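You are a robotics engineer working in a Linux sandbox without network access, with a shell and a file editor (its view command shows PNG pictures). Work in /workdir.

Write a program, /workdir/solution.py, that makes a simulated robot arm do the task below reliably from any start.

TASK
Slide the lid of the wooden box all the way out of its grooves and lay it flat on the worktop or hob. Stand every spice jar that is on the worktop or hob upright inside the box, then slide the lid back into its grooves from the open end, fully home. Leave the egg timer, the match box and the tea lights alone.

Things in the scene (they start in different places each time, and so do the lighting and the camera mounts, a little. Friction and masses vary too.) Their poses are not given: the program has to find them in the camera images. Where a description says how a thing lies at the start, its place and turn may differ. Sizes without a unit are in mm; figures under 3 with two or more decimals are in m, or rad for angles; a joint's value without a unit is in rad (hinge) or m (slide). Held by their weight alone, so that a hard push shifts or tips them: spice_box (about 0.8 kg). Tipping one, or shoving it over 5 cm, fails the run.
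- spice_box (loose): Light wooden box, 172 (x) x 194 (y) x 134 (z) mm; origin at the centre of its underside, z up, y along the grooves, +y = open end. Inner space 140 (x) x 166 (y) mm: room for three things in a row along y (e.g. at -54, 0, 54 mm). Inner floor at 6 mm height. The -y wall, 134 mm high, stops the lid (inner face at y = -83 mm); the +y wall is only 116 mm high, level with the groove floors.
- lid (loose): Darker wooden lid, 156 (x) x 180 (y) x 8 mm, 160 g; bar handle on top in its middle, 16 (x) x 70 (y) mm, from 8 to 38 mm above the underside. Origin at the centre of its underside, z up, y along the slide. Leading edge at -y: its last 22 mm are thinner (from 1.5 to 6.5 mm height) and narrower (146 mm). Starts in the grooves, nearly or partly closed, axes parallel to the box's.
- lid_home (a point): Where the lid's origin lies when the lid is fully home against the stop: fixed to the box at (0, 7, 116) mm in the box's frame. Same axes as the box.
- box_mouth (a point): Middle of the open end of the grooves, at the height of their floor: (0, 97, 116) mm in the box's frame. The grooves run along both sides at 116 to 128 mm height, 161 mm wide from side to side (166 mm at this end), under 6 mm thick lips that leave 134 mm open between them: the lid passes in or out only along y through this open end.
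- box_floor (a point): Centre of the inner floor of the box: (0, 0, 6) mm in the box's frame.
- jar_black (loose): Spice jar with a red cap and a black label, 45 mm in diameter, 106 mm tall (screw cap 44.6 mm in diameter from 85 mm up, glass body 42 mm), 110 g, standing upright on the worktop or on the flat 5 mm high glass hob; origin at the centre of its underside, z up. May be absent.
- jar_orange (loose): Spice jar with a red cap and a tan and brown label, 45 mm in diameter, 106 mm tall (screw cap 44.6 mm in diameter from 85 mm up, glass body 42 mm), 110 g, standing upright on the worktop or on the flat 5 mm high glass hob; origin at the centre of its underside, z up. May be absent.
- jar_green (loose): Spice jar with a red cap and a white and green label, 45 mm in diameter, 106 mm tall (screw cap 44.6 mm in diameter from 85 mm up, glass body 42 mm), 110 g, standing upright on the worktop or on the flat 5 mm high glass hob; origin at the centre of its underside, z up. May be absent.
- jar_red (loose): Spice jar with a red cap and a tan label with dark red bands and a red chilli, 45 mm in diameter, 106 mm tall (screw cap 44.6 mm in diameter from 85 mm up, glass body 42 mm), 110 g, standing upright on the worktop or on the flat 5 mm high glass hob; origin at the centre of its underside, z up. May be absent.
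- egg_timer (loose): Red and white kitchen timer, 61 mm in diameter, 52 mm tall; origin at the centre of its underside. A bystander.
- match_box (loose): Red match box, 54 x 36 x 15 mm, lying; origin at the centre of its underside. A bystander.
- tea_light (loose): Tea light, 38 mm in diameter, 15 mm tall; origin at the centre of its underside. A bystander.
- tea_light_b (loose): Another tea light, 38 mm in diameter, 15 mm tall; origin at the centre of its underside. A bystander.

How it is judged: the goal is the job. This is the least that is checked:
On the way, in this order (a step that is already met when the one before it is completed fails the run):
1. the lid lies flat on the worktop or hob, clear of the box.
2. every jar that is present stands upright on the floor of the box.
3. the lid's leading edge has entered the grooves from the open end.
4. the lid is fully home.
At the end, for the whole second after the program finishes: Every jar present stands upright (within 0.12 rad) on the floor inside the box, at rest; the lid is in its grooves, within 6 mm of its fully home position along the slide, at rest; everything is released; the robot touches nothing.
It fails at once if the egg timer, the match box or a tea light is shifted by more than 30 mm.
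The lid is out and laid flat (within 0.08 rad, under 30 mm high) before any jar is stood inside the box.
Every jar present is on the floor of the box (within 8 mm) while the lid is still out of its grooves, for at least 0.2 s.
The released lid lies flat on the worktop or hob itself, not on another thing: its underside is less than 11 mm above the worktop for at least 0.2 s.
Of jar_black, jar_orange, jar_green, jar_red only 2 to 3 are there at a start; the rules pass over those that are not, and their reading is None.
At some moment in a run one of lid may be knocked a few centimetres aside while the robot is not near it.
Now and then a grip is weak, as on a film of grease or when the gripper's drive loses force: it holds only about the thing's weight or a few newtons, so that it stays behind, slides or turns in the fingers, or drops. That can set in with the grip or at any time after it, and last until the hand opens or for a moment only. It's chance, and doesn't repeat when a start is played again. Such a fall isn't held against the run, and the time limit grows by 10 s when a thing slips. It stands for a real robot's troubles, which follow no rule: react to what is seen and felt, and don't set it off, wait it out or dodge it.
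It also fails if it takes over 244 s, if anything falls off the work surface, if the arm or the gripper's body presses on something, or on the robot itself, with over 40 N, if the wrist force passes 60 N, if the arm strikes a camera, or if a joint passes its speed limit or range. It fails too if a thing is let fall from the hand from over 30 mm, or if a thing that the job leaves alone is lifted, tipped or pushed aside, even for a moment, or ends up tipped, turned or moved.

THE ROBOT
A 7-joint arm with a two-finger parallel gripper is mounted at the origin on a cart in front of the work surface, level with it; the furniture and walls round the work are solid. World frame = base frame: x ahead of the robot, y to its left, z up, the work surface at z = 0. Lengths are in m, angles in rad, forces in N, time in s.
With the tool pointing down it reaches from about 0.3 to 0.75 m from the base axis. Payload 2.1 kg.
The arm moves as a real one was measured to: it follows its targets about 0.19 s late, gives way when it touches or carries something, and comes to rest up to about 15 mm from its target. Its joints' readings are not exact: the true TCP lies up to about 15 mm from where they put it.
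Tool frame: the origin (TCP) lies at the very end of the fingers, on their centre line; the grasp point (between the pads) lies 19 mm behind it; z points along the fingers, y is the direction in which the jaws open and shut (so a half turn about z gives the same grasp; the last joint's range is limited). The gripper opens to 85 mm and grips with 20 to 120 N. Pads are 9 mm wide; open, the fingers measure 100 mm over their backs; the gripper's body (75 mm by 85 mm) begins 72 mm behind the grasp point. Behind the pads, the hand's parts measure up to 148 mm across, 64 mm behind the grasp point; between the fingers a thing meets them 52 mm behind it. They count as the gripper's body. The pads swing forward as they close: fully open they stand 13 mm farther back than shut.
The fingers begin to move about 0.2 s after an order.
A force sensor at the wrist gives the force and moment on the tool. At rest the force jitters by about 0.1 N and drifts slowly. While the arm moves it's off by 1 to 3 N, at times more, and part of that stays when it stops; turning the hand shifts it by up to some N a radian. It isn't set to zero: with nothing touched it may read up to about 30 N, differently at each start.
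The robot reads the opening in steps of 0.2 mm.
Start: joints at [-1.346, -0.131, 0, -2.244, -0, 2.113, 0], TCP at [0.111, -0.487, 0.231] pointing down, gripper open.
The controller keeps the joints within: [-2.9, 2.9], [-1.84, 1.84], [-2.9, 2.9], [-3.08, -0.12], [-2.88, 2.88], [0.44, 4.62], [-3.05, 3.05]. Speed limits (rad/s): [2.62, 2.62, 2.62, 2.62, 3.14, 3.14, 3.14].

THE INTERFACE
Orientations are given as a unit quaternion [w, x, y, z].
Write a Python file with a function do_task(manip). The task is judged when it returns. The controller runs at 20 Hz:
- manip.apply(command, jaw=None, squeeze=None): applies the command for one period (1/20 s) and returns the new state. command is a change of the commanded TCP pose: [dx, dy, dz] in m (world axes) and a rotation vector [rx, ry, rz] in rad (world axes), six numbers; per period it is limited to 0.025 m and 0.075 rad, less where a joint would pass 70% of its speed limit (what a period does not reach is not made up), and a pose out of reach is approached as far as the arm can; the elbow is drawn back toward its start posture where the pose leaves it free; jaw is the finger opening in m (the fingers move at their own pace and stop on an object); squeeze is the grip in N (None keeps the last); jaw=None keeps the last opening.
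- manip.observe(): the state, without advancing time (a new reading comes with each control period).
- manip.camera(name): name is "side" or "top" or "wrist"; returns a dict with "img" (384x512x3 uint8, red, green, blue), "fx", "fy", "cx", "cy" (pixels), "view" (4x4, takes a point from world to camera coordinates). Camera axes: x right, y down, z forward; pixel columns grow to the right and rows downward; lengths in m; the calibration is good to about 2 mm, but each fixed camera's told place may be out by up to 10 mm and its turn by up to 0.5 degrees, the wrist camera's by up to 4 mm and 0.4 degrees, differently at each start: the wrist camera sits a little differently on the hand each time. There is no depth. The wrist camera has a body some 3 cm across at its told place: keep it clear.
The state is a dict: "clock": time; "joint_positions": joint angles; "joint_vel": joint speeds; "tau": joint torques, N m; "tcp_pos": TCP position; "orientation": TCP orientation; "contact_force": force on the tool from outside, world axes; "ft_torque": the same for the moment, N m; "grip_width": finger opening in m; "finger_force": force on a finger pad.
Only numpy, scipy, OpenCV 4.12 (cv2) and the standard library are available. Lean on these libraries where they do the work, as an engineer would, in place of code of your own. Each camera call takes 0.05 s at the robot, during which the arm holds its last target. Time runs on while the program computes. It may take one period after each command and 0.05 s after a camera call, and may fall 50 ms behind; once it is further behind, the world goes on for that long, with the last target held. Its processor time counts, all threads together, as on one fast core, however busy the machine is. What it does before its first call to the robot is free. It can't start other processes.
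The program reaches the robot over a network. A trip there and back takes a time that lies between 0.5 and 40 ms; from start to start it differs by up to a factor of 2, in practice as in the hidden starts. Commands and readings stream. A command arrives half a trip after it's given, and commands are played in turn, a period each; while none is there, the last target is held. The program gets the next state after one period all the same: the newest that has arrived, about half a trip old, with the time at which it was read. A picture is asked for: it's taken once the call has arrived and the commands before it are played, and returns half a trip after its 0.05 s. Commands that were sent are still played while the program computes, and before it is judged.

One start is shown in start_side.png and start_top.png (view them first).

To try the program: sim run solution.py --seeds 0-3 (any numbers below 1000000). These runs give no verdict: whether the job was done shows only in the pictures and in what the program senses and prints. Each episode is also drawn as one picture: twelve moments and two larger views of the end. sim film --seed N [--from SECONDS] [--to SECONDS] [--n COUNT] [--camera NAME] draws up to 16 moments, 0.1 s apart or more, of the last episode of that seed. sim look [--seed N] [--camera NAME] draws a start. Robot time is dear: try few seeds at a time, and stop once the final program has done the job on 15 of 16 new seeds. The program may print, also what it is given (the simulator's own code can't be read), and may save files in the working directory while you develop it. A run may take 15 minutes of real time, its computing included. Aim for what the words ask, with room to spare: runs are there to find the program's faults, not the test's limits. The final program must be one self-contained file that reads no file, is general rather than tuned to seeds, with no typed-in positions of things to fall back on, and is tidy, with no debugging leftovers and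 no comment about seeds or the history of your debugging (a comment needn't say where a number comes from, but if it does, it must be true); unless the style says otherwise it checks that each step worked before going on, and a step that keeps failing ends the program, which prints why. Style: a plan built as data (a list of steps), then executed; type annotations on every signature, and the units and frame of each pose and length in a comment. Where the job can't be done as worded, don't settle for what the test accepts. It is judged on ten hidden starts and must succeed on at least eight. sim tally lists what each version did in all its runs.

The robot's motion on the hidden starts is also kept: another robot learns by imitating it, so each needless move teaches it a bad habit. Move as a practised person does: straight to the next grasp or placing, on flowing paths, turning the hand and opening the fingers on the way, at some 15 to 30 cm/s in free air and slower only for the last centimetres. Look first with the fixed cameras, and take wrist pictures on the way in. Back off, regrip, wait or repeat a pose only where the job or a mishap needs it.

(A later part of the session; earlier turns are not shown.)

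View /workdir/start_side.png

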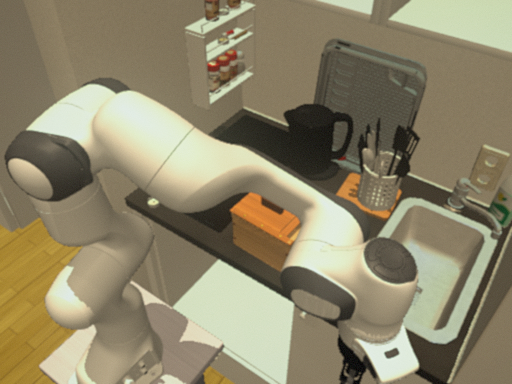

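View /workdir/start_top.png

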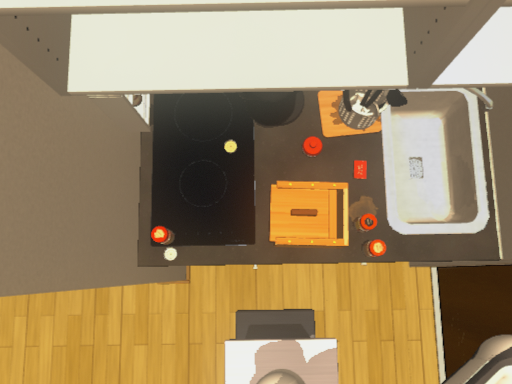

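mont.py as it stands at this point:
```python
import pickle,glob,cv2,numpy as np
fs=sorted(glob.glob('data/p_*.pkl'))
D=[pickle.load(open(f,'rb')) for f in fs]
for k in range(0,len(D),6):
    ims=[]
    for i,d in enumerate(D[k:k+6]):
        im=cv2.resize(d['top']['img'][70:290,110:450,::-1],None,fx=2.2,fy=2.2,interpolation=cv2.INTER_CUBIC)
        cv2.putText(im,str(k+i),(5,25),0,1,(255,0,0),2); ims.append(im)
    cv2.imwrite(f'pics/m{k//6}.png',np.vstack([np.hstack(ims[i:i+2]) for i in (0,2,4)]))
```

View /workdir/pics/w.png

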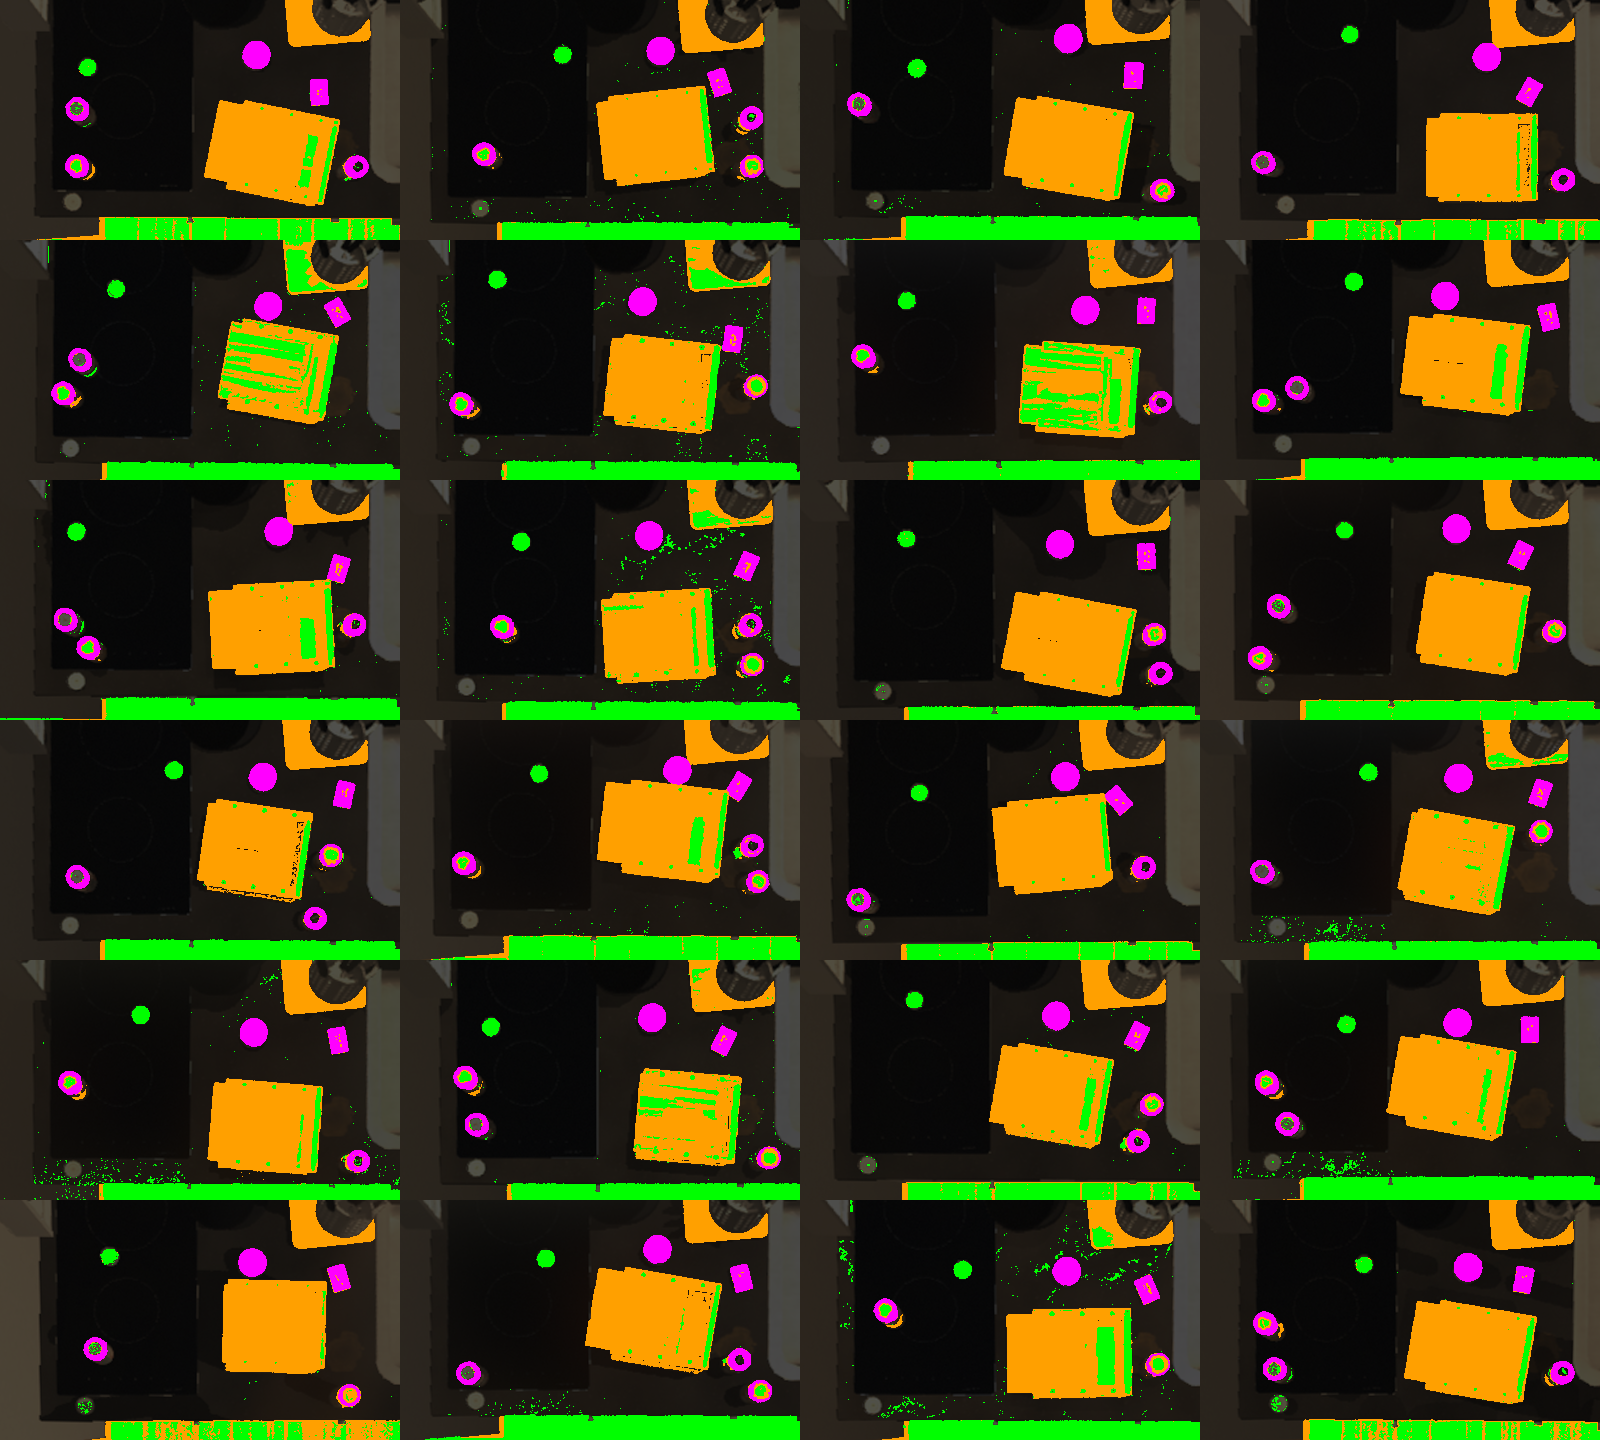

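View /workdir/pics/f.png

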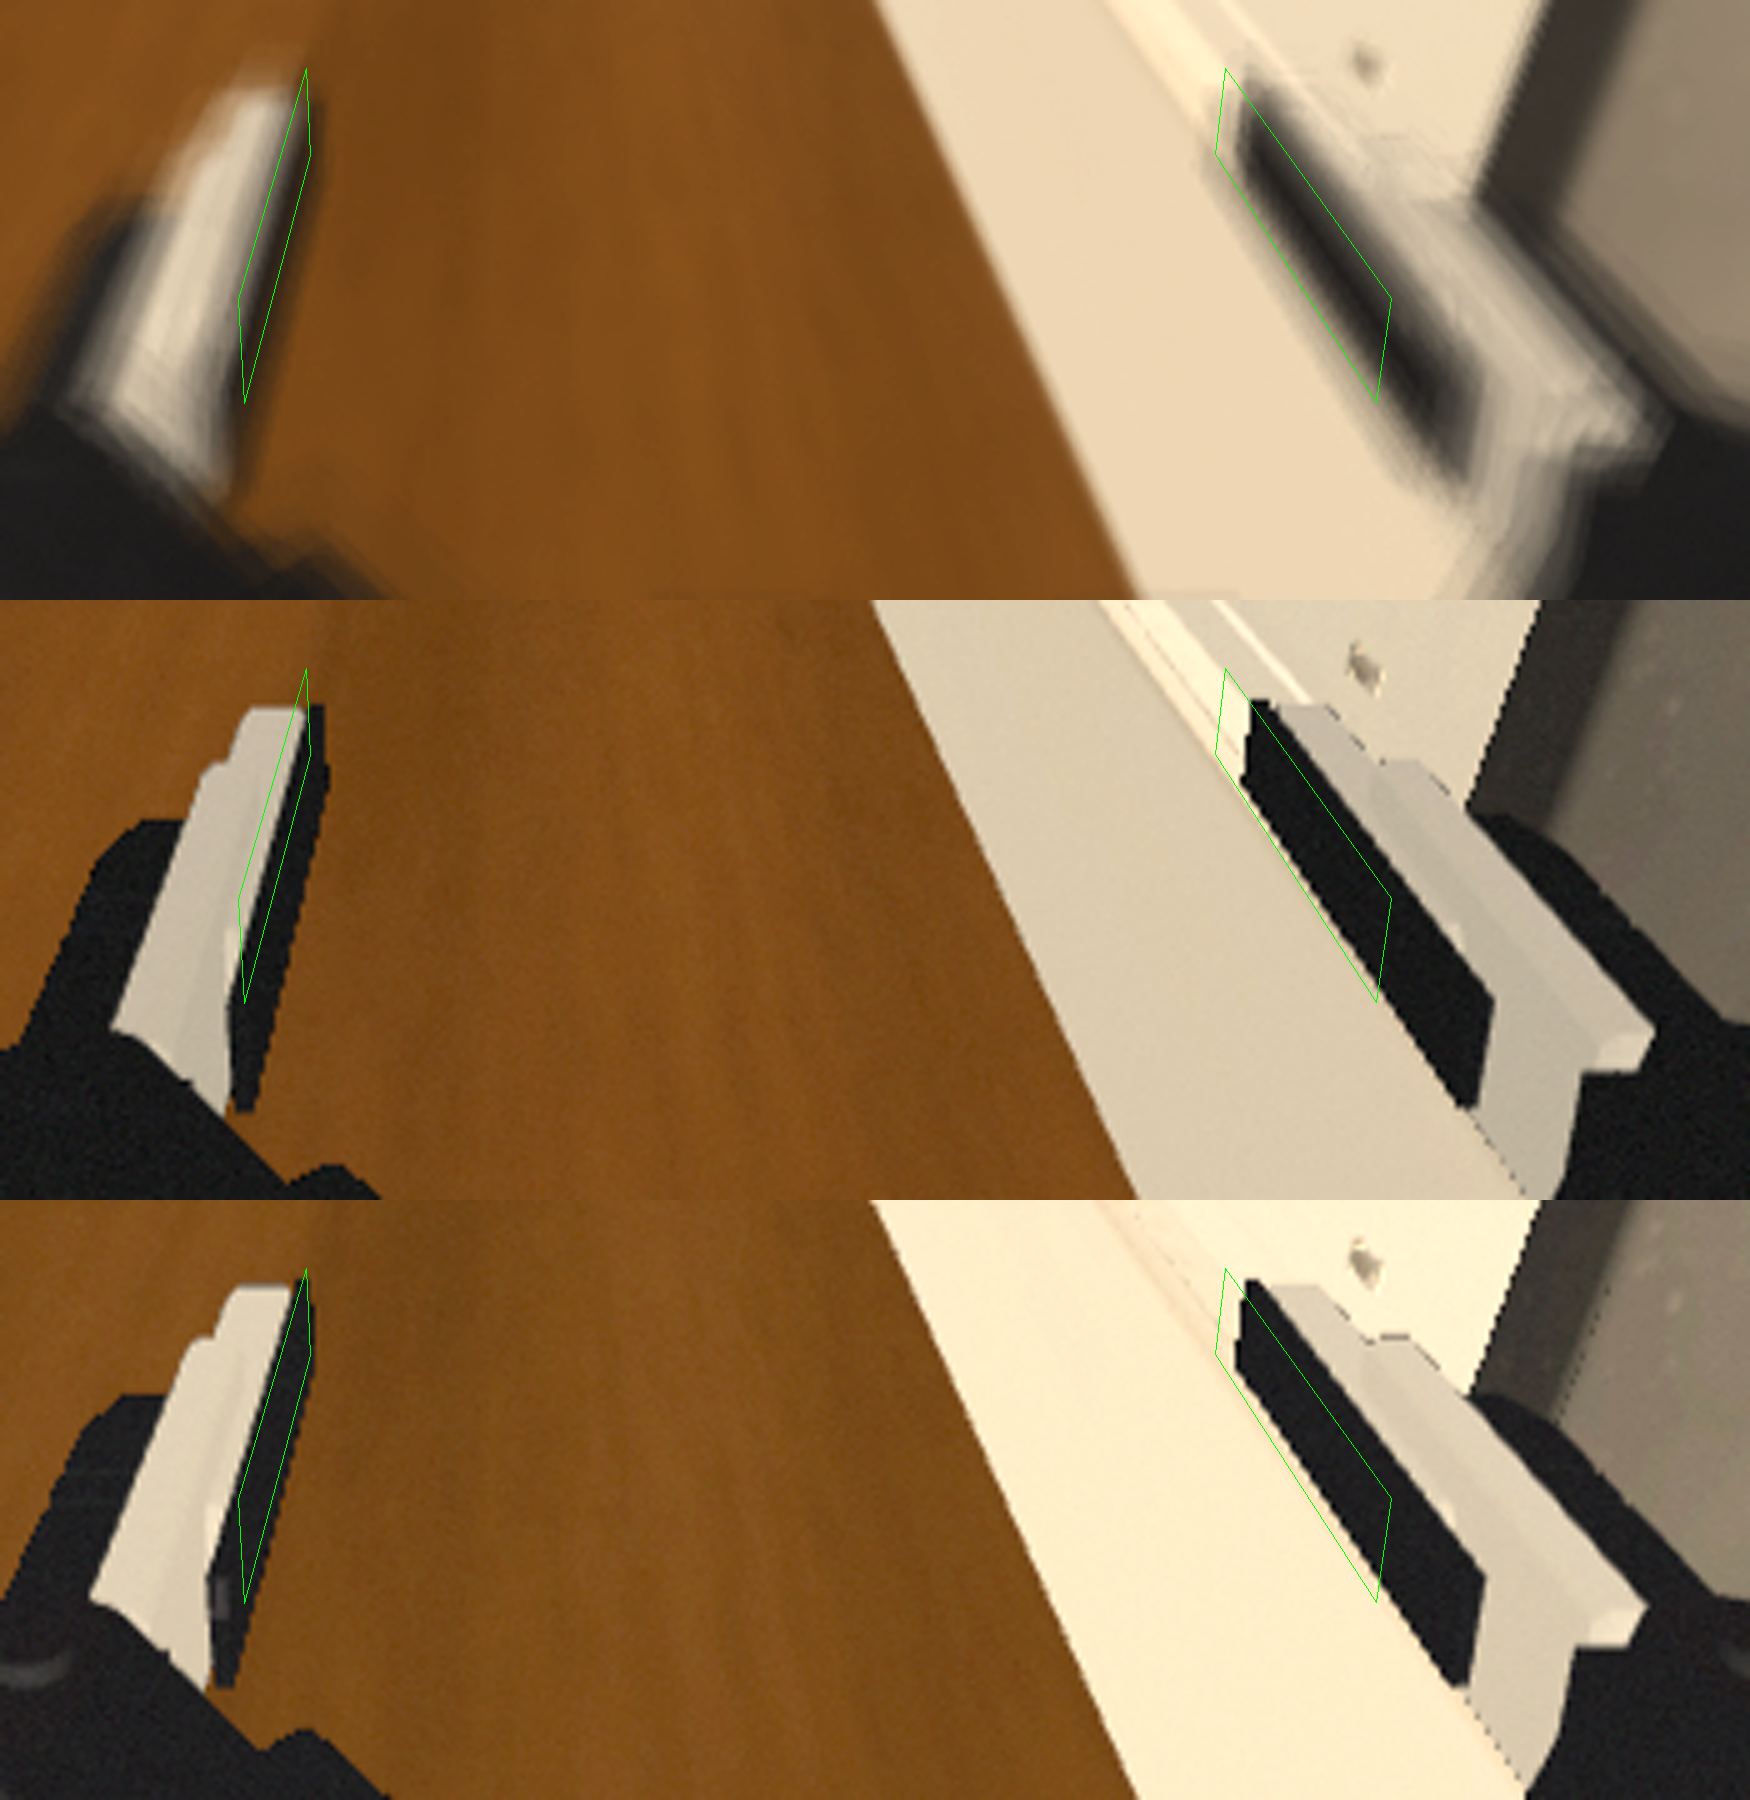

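```bash
cd /workdir; cat > part1.py <<'E'
"""Open the sliding-lid box, stand the spice jars in it and close it again.

Units are m, rad, N and s. A pose is a 4x4 matrix; `a_in_b` takes points from frame a to
frame b. "World" is the base frame as the arm's joint readings give it: whatever the wrist
camera measures is expressed in it, so the readings' errors cancel near the hand.
"""
from __future__ import annotations

from dataclasses import dataclass, field
from functools import partial
from typing import Any, Callable, Sequence

import cv2
import numpy as np
from scipy.ndimage import maximum_filter1d
from scipy.spatial.transform import Rotation
from scipy.stats import qmc

cv2.setNumThreads(1)
Array = np.ndarray

# Fixed furniture, world frame, m: (x from, x to, y from, y to).
WORKTOP = (0.37, 0.76, -0.33, 0.41)  # the part within reach, left of the sink
HOB = (0.425, 0.76, 0.07, 0.375)
HOB_TOP = 0.005                      # m, world z
WALL_Y = 0.415                       # m, world y of the wall left of the hob

# The box, in its own frame, m.
BOX_HALF_X, BOX_HALF_Y, BOX_TOP, BOX_FLOOR = 0.086, 0.097, 0.134, 0.006
LIP_X, INNER_Y, GROOVE_Z = 0.067, 0.083, 0.116
PIN_X, PIN_YS, PIN_RADIUS = 0.0765, (-0.060, 0.0, 0.060), 0.003  # brass pins on the lips
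HOME_Y = 0.007                       # y of the lid's origin when it is home
SLOTS = {1: [(0.0, 0.0)], 2: [(0.0, 0.036), (0.0, -0.036)],
         3: [(0.011, 0.049), (-0.011, 0.0), (0.011, -0.049)]}  # jar places (x, y)

# The lid, in its own frame, m.
LID_HALF_X, LID_HALF_Y, LID_TOP = 0.078, 0.090, 0.008
TONGUE_HALF_X, TONGUE_ROOT_Y, TONGUE_TOP = 0.073, -0.068, 0.0065
HANDLE_WIDTH = 0.016

# A jar, in its own frame, m.
JAR_HEIGHT, CAP_BOTTOM, CAP_RADIUS = 0.106, 0.085, 0.0223

# The pads of the fully open gripper, tool frame, m.
PAD_HALF_X, PAD_INNER_Y, PAD_OUTER_Y, PAD_TIP_Z, PAD_ROOT_Z = 0.0045, 0.0427, 0.0445, -0.017, -0.058


class Mishap(Exception):
    """A step's check failed."""


# ---------------------------------------------------------------- geometry

def make_pose(position: Sequence[float] = (0, 0, 0), rotvec: Sequence[float] = (0, 0, 0)) -> Array:
    """Pose from a position (m) and a rotation vector (rad), both in the parent frame."""
    pose = np.eye(4)
    pose[:3, :3] = Rotation.from_rotvec(rotvec).as_matrix()
    pose[:3, 3] = position
    return pose


def transform(pose: Array, points: Any) -> Array:
    """Points (m) in the pose's own frame, expressed in its parent frame."""
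    return np.asarray(points, float) @ pose[:3, :3].T + pose[:3, 3]


def relative(frame: Array, pose: Array) -> Array:
    """`pose` expressed in `frame`; both are given in the same parent frame."""
    return np.linalg.solve(frame, pose)


def yaw_of(pose: Array) -> float:
    """Heading (rad) of the pose's x axis about the parent's z."""
    return float(np.arctan2(pose[1, 0], pose[0, 0]))


def tilt_of(pose: Array) -> float:
    """Angle (rad) between the pose's z axis and the parent's."""
    return float(np.arccos(np.clip(pose[2, 2], -1, 1)))


# ---------------------------------------------------------------- pictures

# Weights on (red, green, blue) that make a thing brighter than what surrounds it.
WOOD, RED, BRASS = (1.0, 0.0, -1.0), (1.0, -1.0, 0.0), (-1.4, 2.0, 0.0)
LIGHT, DARK = (0.5, 0.5, 0.0), (-0.5, -0.5, 0.0)


@dataclass
class View:
    """A picture, with its camera."""
    image: Array                     # RGB
    intrinsics: Array                # 3x3, pixels
    world_in_camera: Array           # pose, m
    hidden: Array | None = None      # mask of the pixels that the hand covers

    @property
    def eye(self) -> Array:
        """The camera's position, world frame, m."""
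        return np.linalg.inv(self.world_in_camera)[:3, 3]

    def project(self, points: Any) -> Array:
        """Pixels of world points (m)."""
        rays = transform(self.world_in_camera, points) @ self.intrinsics.T
        return rays[..., :2] / np.maximum(rays[..., 2:], 1e-3)

    def on_plane(self, pixels: Any, height: float) -> Array:
        """World points (m) where the pixels' rays meet the level plane z = height (m)."""
        pixels = np.asarray(pixels, float)
        rays = np.concatenate([pixels, np.ones_like(pixels[..., :1])], -1)
        rays = rays @ np.linalg.inv(self.intrinsics).T @ self.world_in_camera[:3, :3]
        return self.eye + rays * (height - self.eye[2]) / rays[..., 2:]

    def shows(self, pixels: Array) -> Array:
        """Which pixels are inside the picture and not covered by the hand."""
        rows, columns = self.image.shape[:2]
        inside = ((pixels >= 3) & (pixels < (columns - 4, rows - 4))).all(axis=1)
        if self.hidden is not None:
            u, v = pixels[inside].astype(int).T
            inside[inside] = self.hidden[v, u] == 0
        return inside

    def cover(self, points: Array) -> None:
        """Mark the convex hull of world points (m) as hidden."""
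        if self.hidden is None:
            self.hidden = np.zeros(self.image.shape[:2], np.uint8)
        cv2.fillConvexPoly(self.hidden, cv2.convexHull(self.project(points).astype(np.int32)), 1)


def to_view(shot: dict[str, Any]) -> View:
    intrinsics = np.array([[shot["fx"], 0, shot["cx"]], [0, shot["fy"], shot["cy"]], [0, 0, 1]])
    return View(np.asarray(shot["img"]), intrinsics, np.asarray(shot["view"], float))


# ---------------------------------------------------------------- edge models
# A model is an array of edge samples, one per row: point (m), unit tangent, both in the
# thing's frame, and colour weights. Seen from the camera, the thing is left of the tangent.
# It depends on `eye`, the camera's position in the thing's frame (m).

Model = Callable[[Array], Array]


def line(start: Sequence[float], end: Sequence[float], colour: Sequence[float],
         spacing: float = 0.005) -> Array:
    """Samples along a straight edge, `spacing` (m) apart and clear of its corners."""
    span = np.subtract(end, start)
    length = np.linalg.norm(span)
    count = max(int(length / spacing), 1)
    points = start + np.outer((np.arange(count) + 0.5) / count, span)
    return np.hstack([points, np.tile([*span / length, *colour], (count, 1))])


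def arc(centre: Sequence[float], radius: float, angles: Array, colour: Sequence[float]) -> Array:
    """Samples on a level circle (m) at the given angles (rad)."""
    cos, sin, zero = np.cos(angles), np.sin(angles), np.zeros(len(angles))
    return np.hstack([centre + radius * np.c_[cos, sin, zero], np.c_[-sin, cos, zero],
                      np.tile(colour, (len(angles), 1))])


def side(start: Sequence[float], end: Sequence[float], bottom: float, top: float, eye: Array,
         spacing: float = 0.005) -> Array:
    """The outline that an upright wooden face shows: its foot if it faces the camera, else its top."""
    (ax, ay), (bx, by) = start, end
    facing = (by - ay) * (eye[0] - ax) - (bx - ax) * (eye[1] - ay) > 0
    z = bottom if facing else top
    return line((ax, ay, z), (bx, by, z), WOOD, spacing)


PINS = np.vstack([arc((x, y, BOX_TOP), PIN_RADIUS, np.arange(10) * np.pi / 5, BRASS)
                  for x in (-PIN_X, PIN_X) for y in PIN_YS])


def box_model(eye: Array) -> Array:
    """The parts of the box that show whether or not the lid is in."""
    x, y = BOX_HALF_X, BOX_HALF_Y
    return np.vstack([side((x, -y), (x, y), 0, BOX_TOP, eye),
                      side((-x, y), (-x, -y), 0, BOX_TOP, eye),
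                      side((-x, -y), (x, -y), 0, BOX_TOP, eye),
                      line((LIP_X, -INNER_Y, BOX_TOP), (-LIP_X, -INNER_Y, BOX_TOP), LIGHT, 0.008),
                      PINS])


def open_box_model(eye: Array) -> Array:
    """The box without its lid."""
    x, y = LIP_X, INNER_Y
    return np.vstack([box_model(eye),
                      line((x, y, BOX_TOP), (x, -y, BOX_TOP), LIGHT, 0.008),
                      line((-x, -y, BOX_TOP), (-x, y, BOX_TOP), LIGHT, 0.008),
                      side((x, BOX_HALF_Y), (-x, BOX_HALF_Y), 0, GROOVE_Z, eye)])


def lid_model(eye: Array) -> Array:
    """The lid's outline."""
    x, y, tx, ty = LID_HALF_X, LID_HALF_Y, TONGUE_HALF_X, TONGUE_ROOT_Y
    body = [((x, ty), (x, y)), ((x, y), (-x, y)), ((-x, y), (-x, ty))]
    tongue = [((-tx, ty), (-tx, -y)), ((-tx, -y), (tx, -y)), ((tx, -y), (tx, ty))]
    return np.vstack([side(*edge, 0, LID_TOP, eye, 0.004) for edge in body]
                     + [side(*edge, LID_TOP - TONGUE_TOP, TONGUE_TOP, eye, 0.004) for edge in tongue])


def cap_model(eye: Array) -> Array:
    """The outline of a jar's cap: the far half of its top and the near half of its lower rim."""
    angles = np.arange(40) * np.pi / 20
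    near = np.cos(angles) * eye[0] + np.sin(angles) * eye[1] > CAP_RADIUS
    return np.vstack([arc((0, 0, JAR_HEIGHT), CAP_RADIUS, angles[~near], RED),
                      arc((0, 0, CAP_BOTTOM), CAP_RADIUS, angles[near], RED)])


def pads_model(eye: Array) -> Array:
    """The outlines of the two open pads, which the wrist camera sees from between them."""
    x, tip, root = PAD_HALF_X, PAD_TIP_Z, PAD_ROOT_Z
    edges = []
    for sign in (1, -1):
        inner, outer = sign * PAD_INNER_Y, sign * PAD_OUTER_Y
        corners = [(-x, outer, tip), (-x, outer, root), (x, outer, root),
                   (x, inner, root), (x, inner, tip), (-x, inner, tip)][::sign]
        edges += [line(a, b, DARK, 0.0015) for a, b in zip(corners, corners[1:] + corners[:1])]
    return np.vstack(edges)


# ---------------------------------------------------------------- pose fitting

TRIALS = qmc.Sobol(6, seed=0).random(2048) * 4 - 2  # trial shifts, in standard deviations
EDGE_NOISE = 1.5                                    # pixels


@dataclass
class Fit:
    pose: Array      # the thing in the world, m
    support: float   # share of the visible samples that lie on an edge
    count: int       # number of samples that do

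    @property
    def good(self) -> bool:
        return self.support > 0.5 and self.count >= 12


def edge_profiles(view: View, pixels: Array, normals: Array, colours: Array, reach: int) -> Array:
    """How steeply each sample's colour falls off outward, at -reach..reach pixels along its normal."""
    spots = (pixels[:, None] + np.arange(-reach - 1, reach + 2)[:, None] * normals[:, None]).astype(np.float32)
    rgb = cv2.remap(view.image, spots, None, cv2.INTER_LINEAR, borderMode=cv2.BORDER_REPLICATE)
    value = np.einsum("ijk,ik->ij", rgb, colours)
    return value[:, :-2] - value[:, 2:]


def fit_pose(view: View, model: Model, guess: Array, sigma: Sequence[float]) -> Fit:
    """Move a thing from `guess` (world pose) until its model lies on the picture's edges.

    sigma: how far the guess may be out along (m) and about (rad) the thing's own axes.
    A vote among trial shifts finds the edges, then robust least squares refines the pose.
    """
    sigma = np.asarray(sigma, float)
    shift, pose, pivot = np.zeros(6), guess, None
    for spread in (1.0, 0.3, 0.0, 0.0):
        samples = model(transform(np.linalg.inv(pose), view.eye))
        samples = samples[view.shows(view.project(transform(pose, samples[:, :3])))]
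        if len(samples) < 12:
            return Fit(guess, 0.0, 0)
        points, tangents, colours = np.split(samples, 3, axis=1)
        pivot = points.mean(axis=0) if pivot is None else pivot
        pixels = view.project(transform(pose, points))
        nudged = np.stack([view.project(transform(pose, points + 1e-5 * axis)) for axis in np.eye(3)], 1)
        slopes = (nudged - pixels[:, None]) / 1e-5
        along = np.einsum("ij,ijk->ik", tangents, slopes)
        normals = np.c_[-along[:, 1], along[:, 0]] / np.linalg.norm(along, axis=1, keepdims=True)
        outward = np.einsum("ijk,ik->ij", slopes, normals)
        jacobian = np.hstack([outward, np.cross(points - pivot, outward)]) * sigma
        rows = np.arange(len(points))
        if spread:
            moves = (spread * TRIALS @ jacobian.T).round().astype(int)
            reach = int(np.abs(moves).max()) + 1
            votes = np.clip(edge_profiles(view, pixels, normals, colours, reach), 0, 50)
            votes = sum(maximum_filter1d(votes, 1 + 2 * (reach // part), axis=1) for part in (8, 16, 40))
            shift = shift + spread * TRIALS[votes[rows, moves + reach].sum(axis=1).argmax()]
        else:
            reach = 5
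            profiles = edge_profiles(view, pixels, normals, colours, reach)
            closeness = np.exp(-0.5 * (np.arange(1 - reach, reach) / 4.0) ** 2)
            peak = (profiles[:, 1:-1] * closeness).argmax(axis=1) + 1
            before, at, after = (np.maximum(profiles[rows, peak + k], 0) for k in (-1, 0, 1))
            offsets = peak - reach + (after - before) / (before + at + after + 1e-6)
            found, step = at > 8, np.zeros(6)
            for scale in (4.0, 2.0, 1.0, 1.0, 0.7):
                weights = found / (1 + ((offsets - jacobian @ step) / scale) ** 2) / EDGE_NOISE ** 2
                step = np.linalg.solve(jacobian.T * weights @ jacobian + np.eye(6),
                                       jacobian.T @ (weights * offsets) - shift)
            shift = shift + step
            agree = found & (np.abs(offsets - jacobian @ step) < 1.2)
        move = shift * sigma
        pose = guess @ make_pose(pivot + move[:3], move[3:]) @ make_pose(-pivot)
    return Fit(pose, float(agree.mean()), int(agree.sum()))


# ---------------------------------------------------------------- the top camera

def blobs(view: View, hues: Sequence[tuple[int, int]], saturation: int, value: int,
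          height: float) -> list[Array]:
    """Outlines (world x, y in m, at z = height) of the patches of a colour over the worktop."""
    hsv = cv2.cvtColor(view.image, cv2.COLOR_RGB2HSV)
    mask = np.max([cv2.inRange(hsv, (low, saturation, value), (high, 255, 255)) for low, high in hues], axis=0)
    x0, x1, y0, y1 = WORKTOP
    corners = [(x, y, z) for x in (x0, x1) for y in (y0, y1) for z in (0, BOX_TOP)]
    area = np.zeros_like(mask)
    cv2.fillConvexPoly(area, cv2.convexHull(view.project(corners).astype(np.int32)), 255)
    mask = cv2.morphologyEx(mask & area, cv2.MORPH_OPEN, np.ones((2, 2), np.uint8), anchor=(0, 0))
    contours, _ = cv2.findContours(mask, cv2.RETR_EXTERNAL, cv2.CHAIN_APPROX_NONE)
    return [view.on_plane(c[:, 0], height)[:, :2].astype(np.float32) for c in contours if len(c) > 12]


def wood_blobs(view: View, height: float) -> list[Array]:
    return blobs(view, [(9, 26)], 135, 50, height)


def red_blobs(view: View, height: float) -> list[Array]:
    return blobs(view, [(0, 8), (170, 180)], 135, 60, height)


def find_box(view: View) -> tuple[Array, float]:
    """The box's world pose, and y (m, box frame) of the lid's origin in its grooves."""
    outline = max(wood_blobs(view, BOX_TOP), key=cv2.contourArea)
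    corners = cv2.boxPoints(cv2.minAreaRect(outline)).astype(float)
    centre, fits = corners.mean(axis=0), []
    for end in (corners + np.roll(corners, 1, axis=0)) / 2:  # each side might be the closed end
        half = np.linalg.norm(centre - end)
        along = (centre - end) / half
        guess = make_pose((*(end + BOX_HALF_Y * along), 0), (0, 0, np.arctan2(-along[0], along[1])))
        fits.append(fit_pose(view, box_model, guess, (0.006, 0.004, 1e-4, 1e-4, 1e-4, 0.03)))
    best = max(fits, key=lambda fit: fit.count)
    if not best.good:
        raise Mishap("the top camera does not show the box")
    far_end = transform(np.linalg.inv(best.pose), np.c_[outline, np.zeros(len(outline))])[:, 1].max()
    return best.pose, float(far_end - LID_HALF_Y)


def find_jars(view: View) -> list[Array]:
    """World positions (m) of the standing jars: red discs of a cap's size with a label in the middle."""
    jars = []
    for outline in red_blobs(view, JAR_HEIGHT):
        (x, y), radius = cv2.minEnclosingCircle(outline)
        if not 0.016 < radius < 0.03:
            continue
        base = HOB_TOP if y > HOB[2] else 0.0
        fit = fit_pose(view, cap_model, make_pose((x, y, base)), (0.003, 0.003, 1e-4, 1e-4, 1e-4, 1e-4))
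        u, v = view.project(transform(fit.pose, (0, 0, JAR_HEIGHT))).round().astype(int)
        middle = view.image[v - 2:v + 3, u - 2:u + 3].astype(float)
        labelled = np.mean(middle[..., 1] > 0.5 * middle[..., 0]) > 0.4
        if labelled and fit.support > 0.8:
            jars.append(fit.pose[:3, 3])
    return jars
E
cat > t1.py <<'E'
from part1 import *
import pickle,glob,time
np.set_printoptions(precision=1,suppress=True,linewidth=200)
D=[pickle.load(open(f,'rb')) for f in sorted(glob.glob('data/p_*.pkl'))]
def tool(s):
    T=np.eye(4);T[:3,:3]=Rotation.from_quat(s['orientation'],scalar_first=True).as_matrix();T[:3,3]=s['tcp_pos'];return T
offs=[]
for i,d in enumerate(D):
    v=to_view(d['top']);t=time.time()
    b,s=find_box(v);J=find_jars(v);t=time.time()-t
    w=to_view(d['wrist']);T=tool(d['s'])
    f=fit_pose(w,pads_model,T,(.003,.003,.003,1e-4,1e-4,1e-4));o=relative(T,f.pose)[:3,3]*1000;offs.append(o)
    print(i,b[:2,3]*1000,round(yaw_of(b),2),round(s*1000),[ (j[:2]*1000).round().tolist() for j in J],round(t,2),'|',o,round(f.support,2))
print(np.mean(offs,0),np.std(offs,0))
E
python3 t1.py
```

```text
0 [ 495.8 -116.4] -0.2 60 [[471.0, -270.0], [472.0, 303.0], [589.0, 303.0]] 0.15 | [ 2.4 -2.2 -0.5] 0.94
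1 [532.5 -71.6] 0.11 35 [[472.0, -260.0], [496.0, 289.0], [571.0, -259.0]] 0.11 | [ 1.9  1.8 -0.3] 0.94
2 [ 506.3 -105.7] -0.17 52 [[423.0, -281.0], [598.0, 340.0]] 0.11 | [ 3.4 -1.4  0.5] 0.95
3 [ 487.4 -126.5] -0.01 38 [[444.0, -283.0], [479.0, 332.0]] 0.11 | [ 0.1 -1.  -1.5] 0.95
4 [ 541.4 -115.5] -0.18 33 [[498.0, 331.0], [567.0, 297.0]] 0.11 | [-0.4 -1.   3.2] 0.95
5 [515.6 -83.9] -0.11 34 [[476.0, 335.0]] 0.1 | [-2.3 -1.8  1.8] 0.95
6 [ 505.4 -126.3] -0.07 47 [[481.0, -277.0], [574.0, 332.0]] 0.1 | [ 0.4 -2.1 -2.8] 0.95
7 [ 555.5 -103. ] -0.12 58 [[484.0, 331.0], [509.0, 262.0]] 0.1 | [ 0.4  0.1 -0.9] 0.95
8 [ 509.2 -116.9] 0.05 60 [[469.0, 280.0], [516.0, -265.0], [527.0, 327.0]] 0.11 | [ 0.3 -2.5 -1. ] 0.95
9 [492.3 -77.4] 0.06 35 [[435.0, -261.0], [511.0, 252.0], [516.0, -257.0]] 0.1 | [ 1.4  0.6 -0.8] 0.95
10 [ 474.3 -110.2] -0.19 61 [[417.0, -277.0], [497.0, -265.0]] 0.11 | [ 3.5 -2.   1.1] 0.92
11 [ 516.1 -100.5] -0.15 23 [[448.0, 339.0], [503.0, -265.0], [553.0, 300.0]] 0.1 | [2.7 1.6 2.1] 0.95
12 [543.1 -66.6] -0.15 27 [[406.0, -185.0], [491.0, 302.0], [536.0, -216.0]] 0.12 | [-0.9 -0.5 -2.2] 0.95
13 [ 583.5 -100.1] -0.12 62 [[482.0, -272.0], [519.0, 331.0], [555.0, -260.0]] 0.11 | [ 0.4 -2.9 -1.8] 0.95
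14 [558.3 -68.6] 0.09 42 [[444.0, 341.0], [511.0, -244.0]] 0.11 | [ 2.1 -1.8 -0.6] 0.95
15 [521.  -67.2] -0.18 24 [[502.0, 334.0], [585.0, -237.0]] 0.11 | [-0.2  2.8 -2.3] 0.95
16 [469.8 -91.1] -0.08 34 [[400.0, -273.0], [561.0, 317.0]] 0.09 | [-1.9 -0.1 -2.4] 0.94
17 [ 489.1 -127.2] -0.08 18 [[408.0, -294.0], [475.0, 304.0], [572.0, 328.0]] 0.1 | [ 2.4 -0.2 -2.1] 0.94
18 [533.2 -66.7] -0.17 41 [[442.0, -231.0], [517.0, -259.0]] 0.11 | [ 2.7 -1.4 -2.5] 0.93
19 [549.9 -71.1] -0.18 50 [[477.0, 282.0], [561.0, 325.0]] 0.11 | [ 1.5  1.3 -0. ] 0.93
20 [ 552.5 -102.2] -0.02 19 [[412.0, -255.0], [506.0, 265.0]] 0.1 | [ 0.2 -1.1 -1.5] 0.95
21 [563.8 -82.4] -0.17 72 [[421.0, -277.0], [457.0, 321.0], [485.0, -235.0]] 0.11 | [-1. -1. -1.] 0.95
22 [ 496.8 -114.1] 0.01 62 [[476.0, -272.0], [585.0, 286.0]] 0.1 | [ 1.7 -1.5  1.4] 0.95
23 [ 498.4 -111.6] -0.17 57 [[459.0, -281.0], [466.0, 308.0], [560.0, 328.0]] 0.12 | [ 1.2 -1.2 -3.3] 0.95
[ 0.9 -0.7 -0.7] [1.6 1.4 1.7]
```

```bash
cd /workdir; cat > t2.py <<'E'
from part1 import *
import pickle,glob
D=[pickle.load(open(f,'rb')) for f in sorted(glob.glob('data/p_*.pkl'))]
rows=[]
for i,d in enumerate(D):
    view=to_view(d['top'])
    for o in red_blobs(view,JAR_HEIGHT):
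        (x,y),r=cv2.minEnclosingCircle(o)
        base = HOB_TOP if y > HOB[2] else 0.0
        fit = fit_pose(view, cap_model, make_pose((x, y, base)), (0.003, 0.003, 1e-4, 1e-4, 1e-4, 1e-4))
        u, v = view.project(transform(fit.pose, (0, 0, JAR_HEIGHT))).round().astype(int)
        m = cv2.cvtColor(view.image[v - 2:v + 3, u - 2:u + 3],cv2.COLOR_RGB2HSV)
        red=(((m[...,0]<=8)|(m[...,0]>=170))&(m[...,1]>135)&(m[...,2]>60)).mean()
        (_,_),wh,_=cv2.minAreaRect(o)
        rows.append((round(fit.support,2),i,round(x,3),round(y,3),round(r*1000,1),round(min(wh)*1000),round(max(wh)*1000),red))
for r in sorted(rows): print(*r)
E
python3 t2.py | column -c 200
```

```text
bash: column: command not found
Exception ignored on flushing sys.stdout:
BrokenPipeError: [Errno 32] Broken pipe
```

```bash
cd /workdir; python3 t2.py | paste - - - 
```

```text
0.12 5 0.534 -0.266 11.3 6 22 0.48	0.33 14 0.649 -0.188 30.4 37 54 0.88	0.4 4 0.665 -0.227 29.9 37 53 0.56
0.45 7 0.654 -0.25 30.9 37 53 0.76	0.45 20 0.654 -0.23 29.0 36 52 0.88	0.45 21 0.654 -0.235 30.9 37 54 1.0
0.47 22 0.629 -0.245 31.3 38 54 0.72	0.53 1 0.644 -0.188 30.9 38 54 0.96	0.53 6 0.669 -0.245 30.0 37 53 0.8
0.55 10 0.682 -0.069 29.5 54 56 1.0	0.55 16 0.649 -0.228 30.6 36 53 0.8	0.57 8 0.632 -0.23 30.7 37 54 0.36
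0.6 0 0.624 -0.189 29.8 38 51 0.84	0.6 12 0.661 -0.239 30.8 37 54 0.8	0.6 15 0.663 -0.232 29.7 37 53 0.64
0.62 3 0.625 -0.209 30.5 37 53 0.84	0.62 9 0.639 -0.245 31.1 37 54 0.6	0.62 14 0.698 -0.079 29.9 55 58 1.0
0.62 17 0.648 -0.198 30.5 37 54 0.64	0.65 2 0.659 -0.218 30.8 37 53 0.88	0.65 3 0.696 -0.123 29.4 55 56 1.0
0.65 4 0.677 -0.085 29.5 55 57 1.0	0.65 10 0.657 -0.245 30.4 37 52 0.8	0.65 11 0.713 -0.061 29.7 54 56 1.0
0.65 18 0.699 -0.061 29.8 56 57 1.0	0.65 22 0.667 -0.082 30.2 57 58 1.0	0.68 2 0.734 -0.085 30.3 56 57 1.0
0.68 5 0.51 -0.259 21.3 20 42 0.0	0.68 5 0.612 -0.217 31.0 37 53 0.72	0.68 9 0.699 -0.046 30.4 56 59 1.0
0.68 13 0.678 -0.229 30.1 36 53 0.88	0.68 19 0.671 -0.21 30.8 37 52 0.96	0.68 19 0.685 -0.063 29.7 55 56 1.0
0.68 23 0.65 -0.197 30.9 37 53 0.96	0.68 23 0.675 -0.085 29.9 57 58 1.0	0.7 0 0.7 -0.062 29.9 56 57 1.0
0.7 11 0.66 -0.192 30.5 37 53 0.8	0.72 5 0.687 -0.033 29.5 56 56 1.0	0.72 17 0.695 -0.052 30.0 56 57 1.0
0.72 18 0.659 -0.225 29.8 36 53 0.56	0.75 6 0.67 -0.119 29.9 56 57 1.0	0.75 21 0.712 -0.063 29.9 56 57 1.0
0.78 7 0.698 -0.039 29.4 55 56 1.0	0.78 12 0.697 -0.074 29.7 56 57 1.0	0.78 13 0.709 -0.103 29.7 55 58 1.0
0.78 15 0.694 -0.065 29.7 55 57 1.0	0.78 20 0.685 -0.053 29.9 55 57 1.0	0.8 1 0.708 -0.07 29.6 54 55 1.0
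0.8 8 0.708 -0.106 29.9 56 57 1.0	0.85 1 0.474 -0.255 24.5 43 44 0.0	0.85 16 0.402 -0.269 23.8 42 45 0.0
0.85 16 0.665 -0.056 29.9 56 57 1.0	0.88 1 0.572 -0.255 24.3 43 45 0.0	0.88 15 0.586 -0.233 24.6 43 47 0.0
0.93 0 0.589 0.304 25.4 44 48 0.0	0.93 13 0.483 -0.267 23.8 44 47 0.0	0.93 13 0.555 -0.257 24.3 43 45 0.08
0.95 6 0.575 0.331 26.0 47 49 0.0	0.95 17 0.409 -0.288 23.5 30 46 0.0	0.95 18 0.518 -0.254 24.4 44 45 0.0
0.97 4 0.497 0.33 27.4 45 49 0.0	0.97 10 0.496 -0.261 24.7 43 46 0.0	0.97 15 0.503 0.335 25.2 46 47 0.0
1.0 0 0.471 -0.266 24.7 46 46 0.0	1.0 0 0.473 0.304 25.2 46 46 0.0	1.0 1 0.497 0.29 25.2 46 46 0.04
1.0 2 0.424 -0.277 24.8 46 47 0.0	1.0 2 0.599 0.341 26.2 46 51 0.0	1.0 3 0.445 -0.279 24.4 44 47 0.04
1.0 3 0.48 0.332 25.1 44 47 0.0	1.0 4 0.569 0.297 25.4 44 47 0.0	1.0 5 0.478 0.335 25.1 46 47 0.0
1.0 6 0.482 -0.273 24.3 45 46 0.04	1.0 7 0.485 0.331 24.9 45 48 0.0	1.0 7 0.511 0.263 24.6 45 46 0.0
1.0 8 0.471 0.281 25.0 44 47 0.0	1.0 8 0.518 -0.26 24.7 44 47 0.04	1.0 8 0.528 0.327 25.7 44 48 0.0
1.0 9 0.438 -0.254 24.0 28 47 0.0	1.0 9 0.512 0.252 26.0 44 47 0.0	1.0 9 0.517 -0.253 24.8 43 49 0.04
1.0 10 0.418 -0.273 24.8 45 46 0.04	1.0 11 0.45 0.339 25.1 47 48 0.0	1.0 11 0.504 -0.261 24.9 44 45 0.0
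1.0 11 0.555 0.301 25.4 47 48 0.0	1.0 12 0.408 -0.181 23.8 43 44 0.0	1.0 12 0.492 0.304 25.3 44 47 0.0
1.0 12 0.536 -0.212 23.9 42 45 0.0	1.0 13 0.521 0.33 26.3 47 47 0.0	1.0 14 0.446 0.342 25.6 46 50 0.0
1.0 14 0.513 -0.24 24.3 43 46 0.0	1.0 16 0.562 0.318 25.9 46 47 0.0	1.0 17 0.476 0.305 25.8 44 48 0.0
1.0 17 0.572 0.328 25.9 45 48 0.0	1.0 18 0.444 -0.227 24.4 43 46 0.04	1.0 19 0.479 0.283 24.8 47 47 0.0
1.0 19 0.562 0.325 25.9 47 48 0.0	1.0 20 0.414 -0.251 23.2 43 44 0.0	1.0 20 0.508 0.266 25.3 47 47 0.0
1.0 21 0.423 -0.272 25.0 45 47 0.0	1.0 21 0.459 0.322 25.1 47 47 0.0	1.0 21 0.486 -0.23 24.1 44 47 0.08
1.0 22 0.477 -0.267 24.7 44 47 0.0	1.0 22 0.586 0.286 25.9 47 49 0.0	1.0 23 0.46 -0.277 25.0 47 47 0.0
1.0 23 0.468 0.309 25.1 46 47 0.0	1.0 23 0.561 0.327 26.3 47 48 0.0
```

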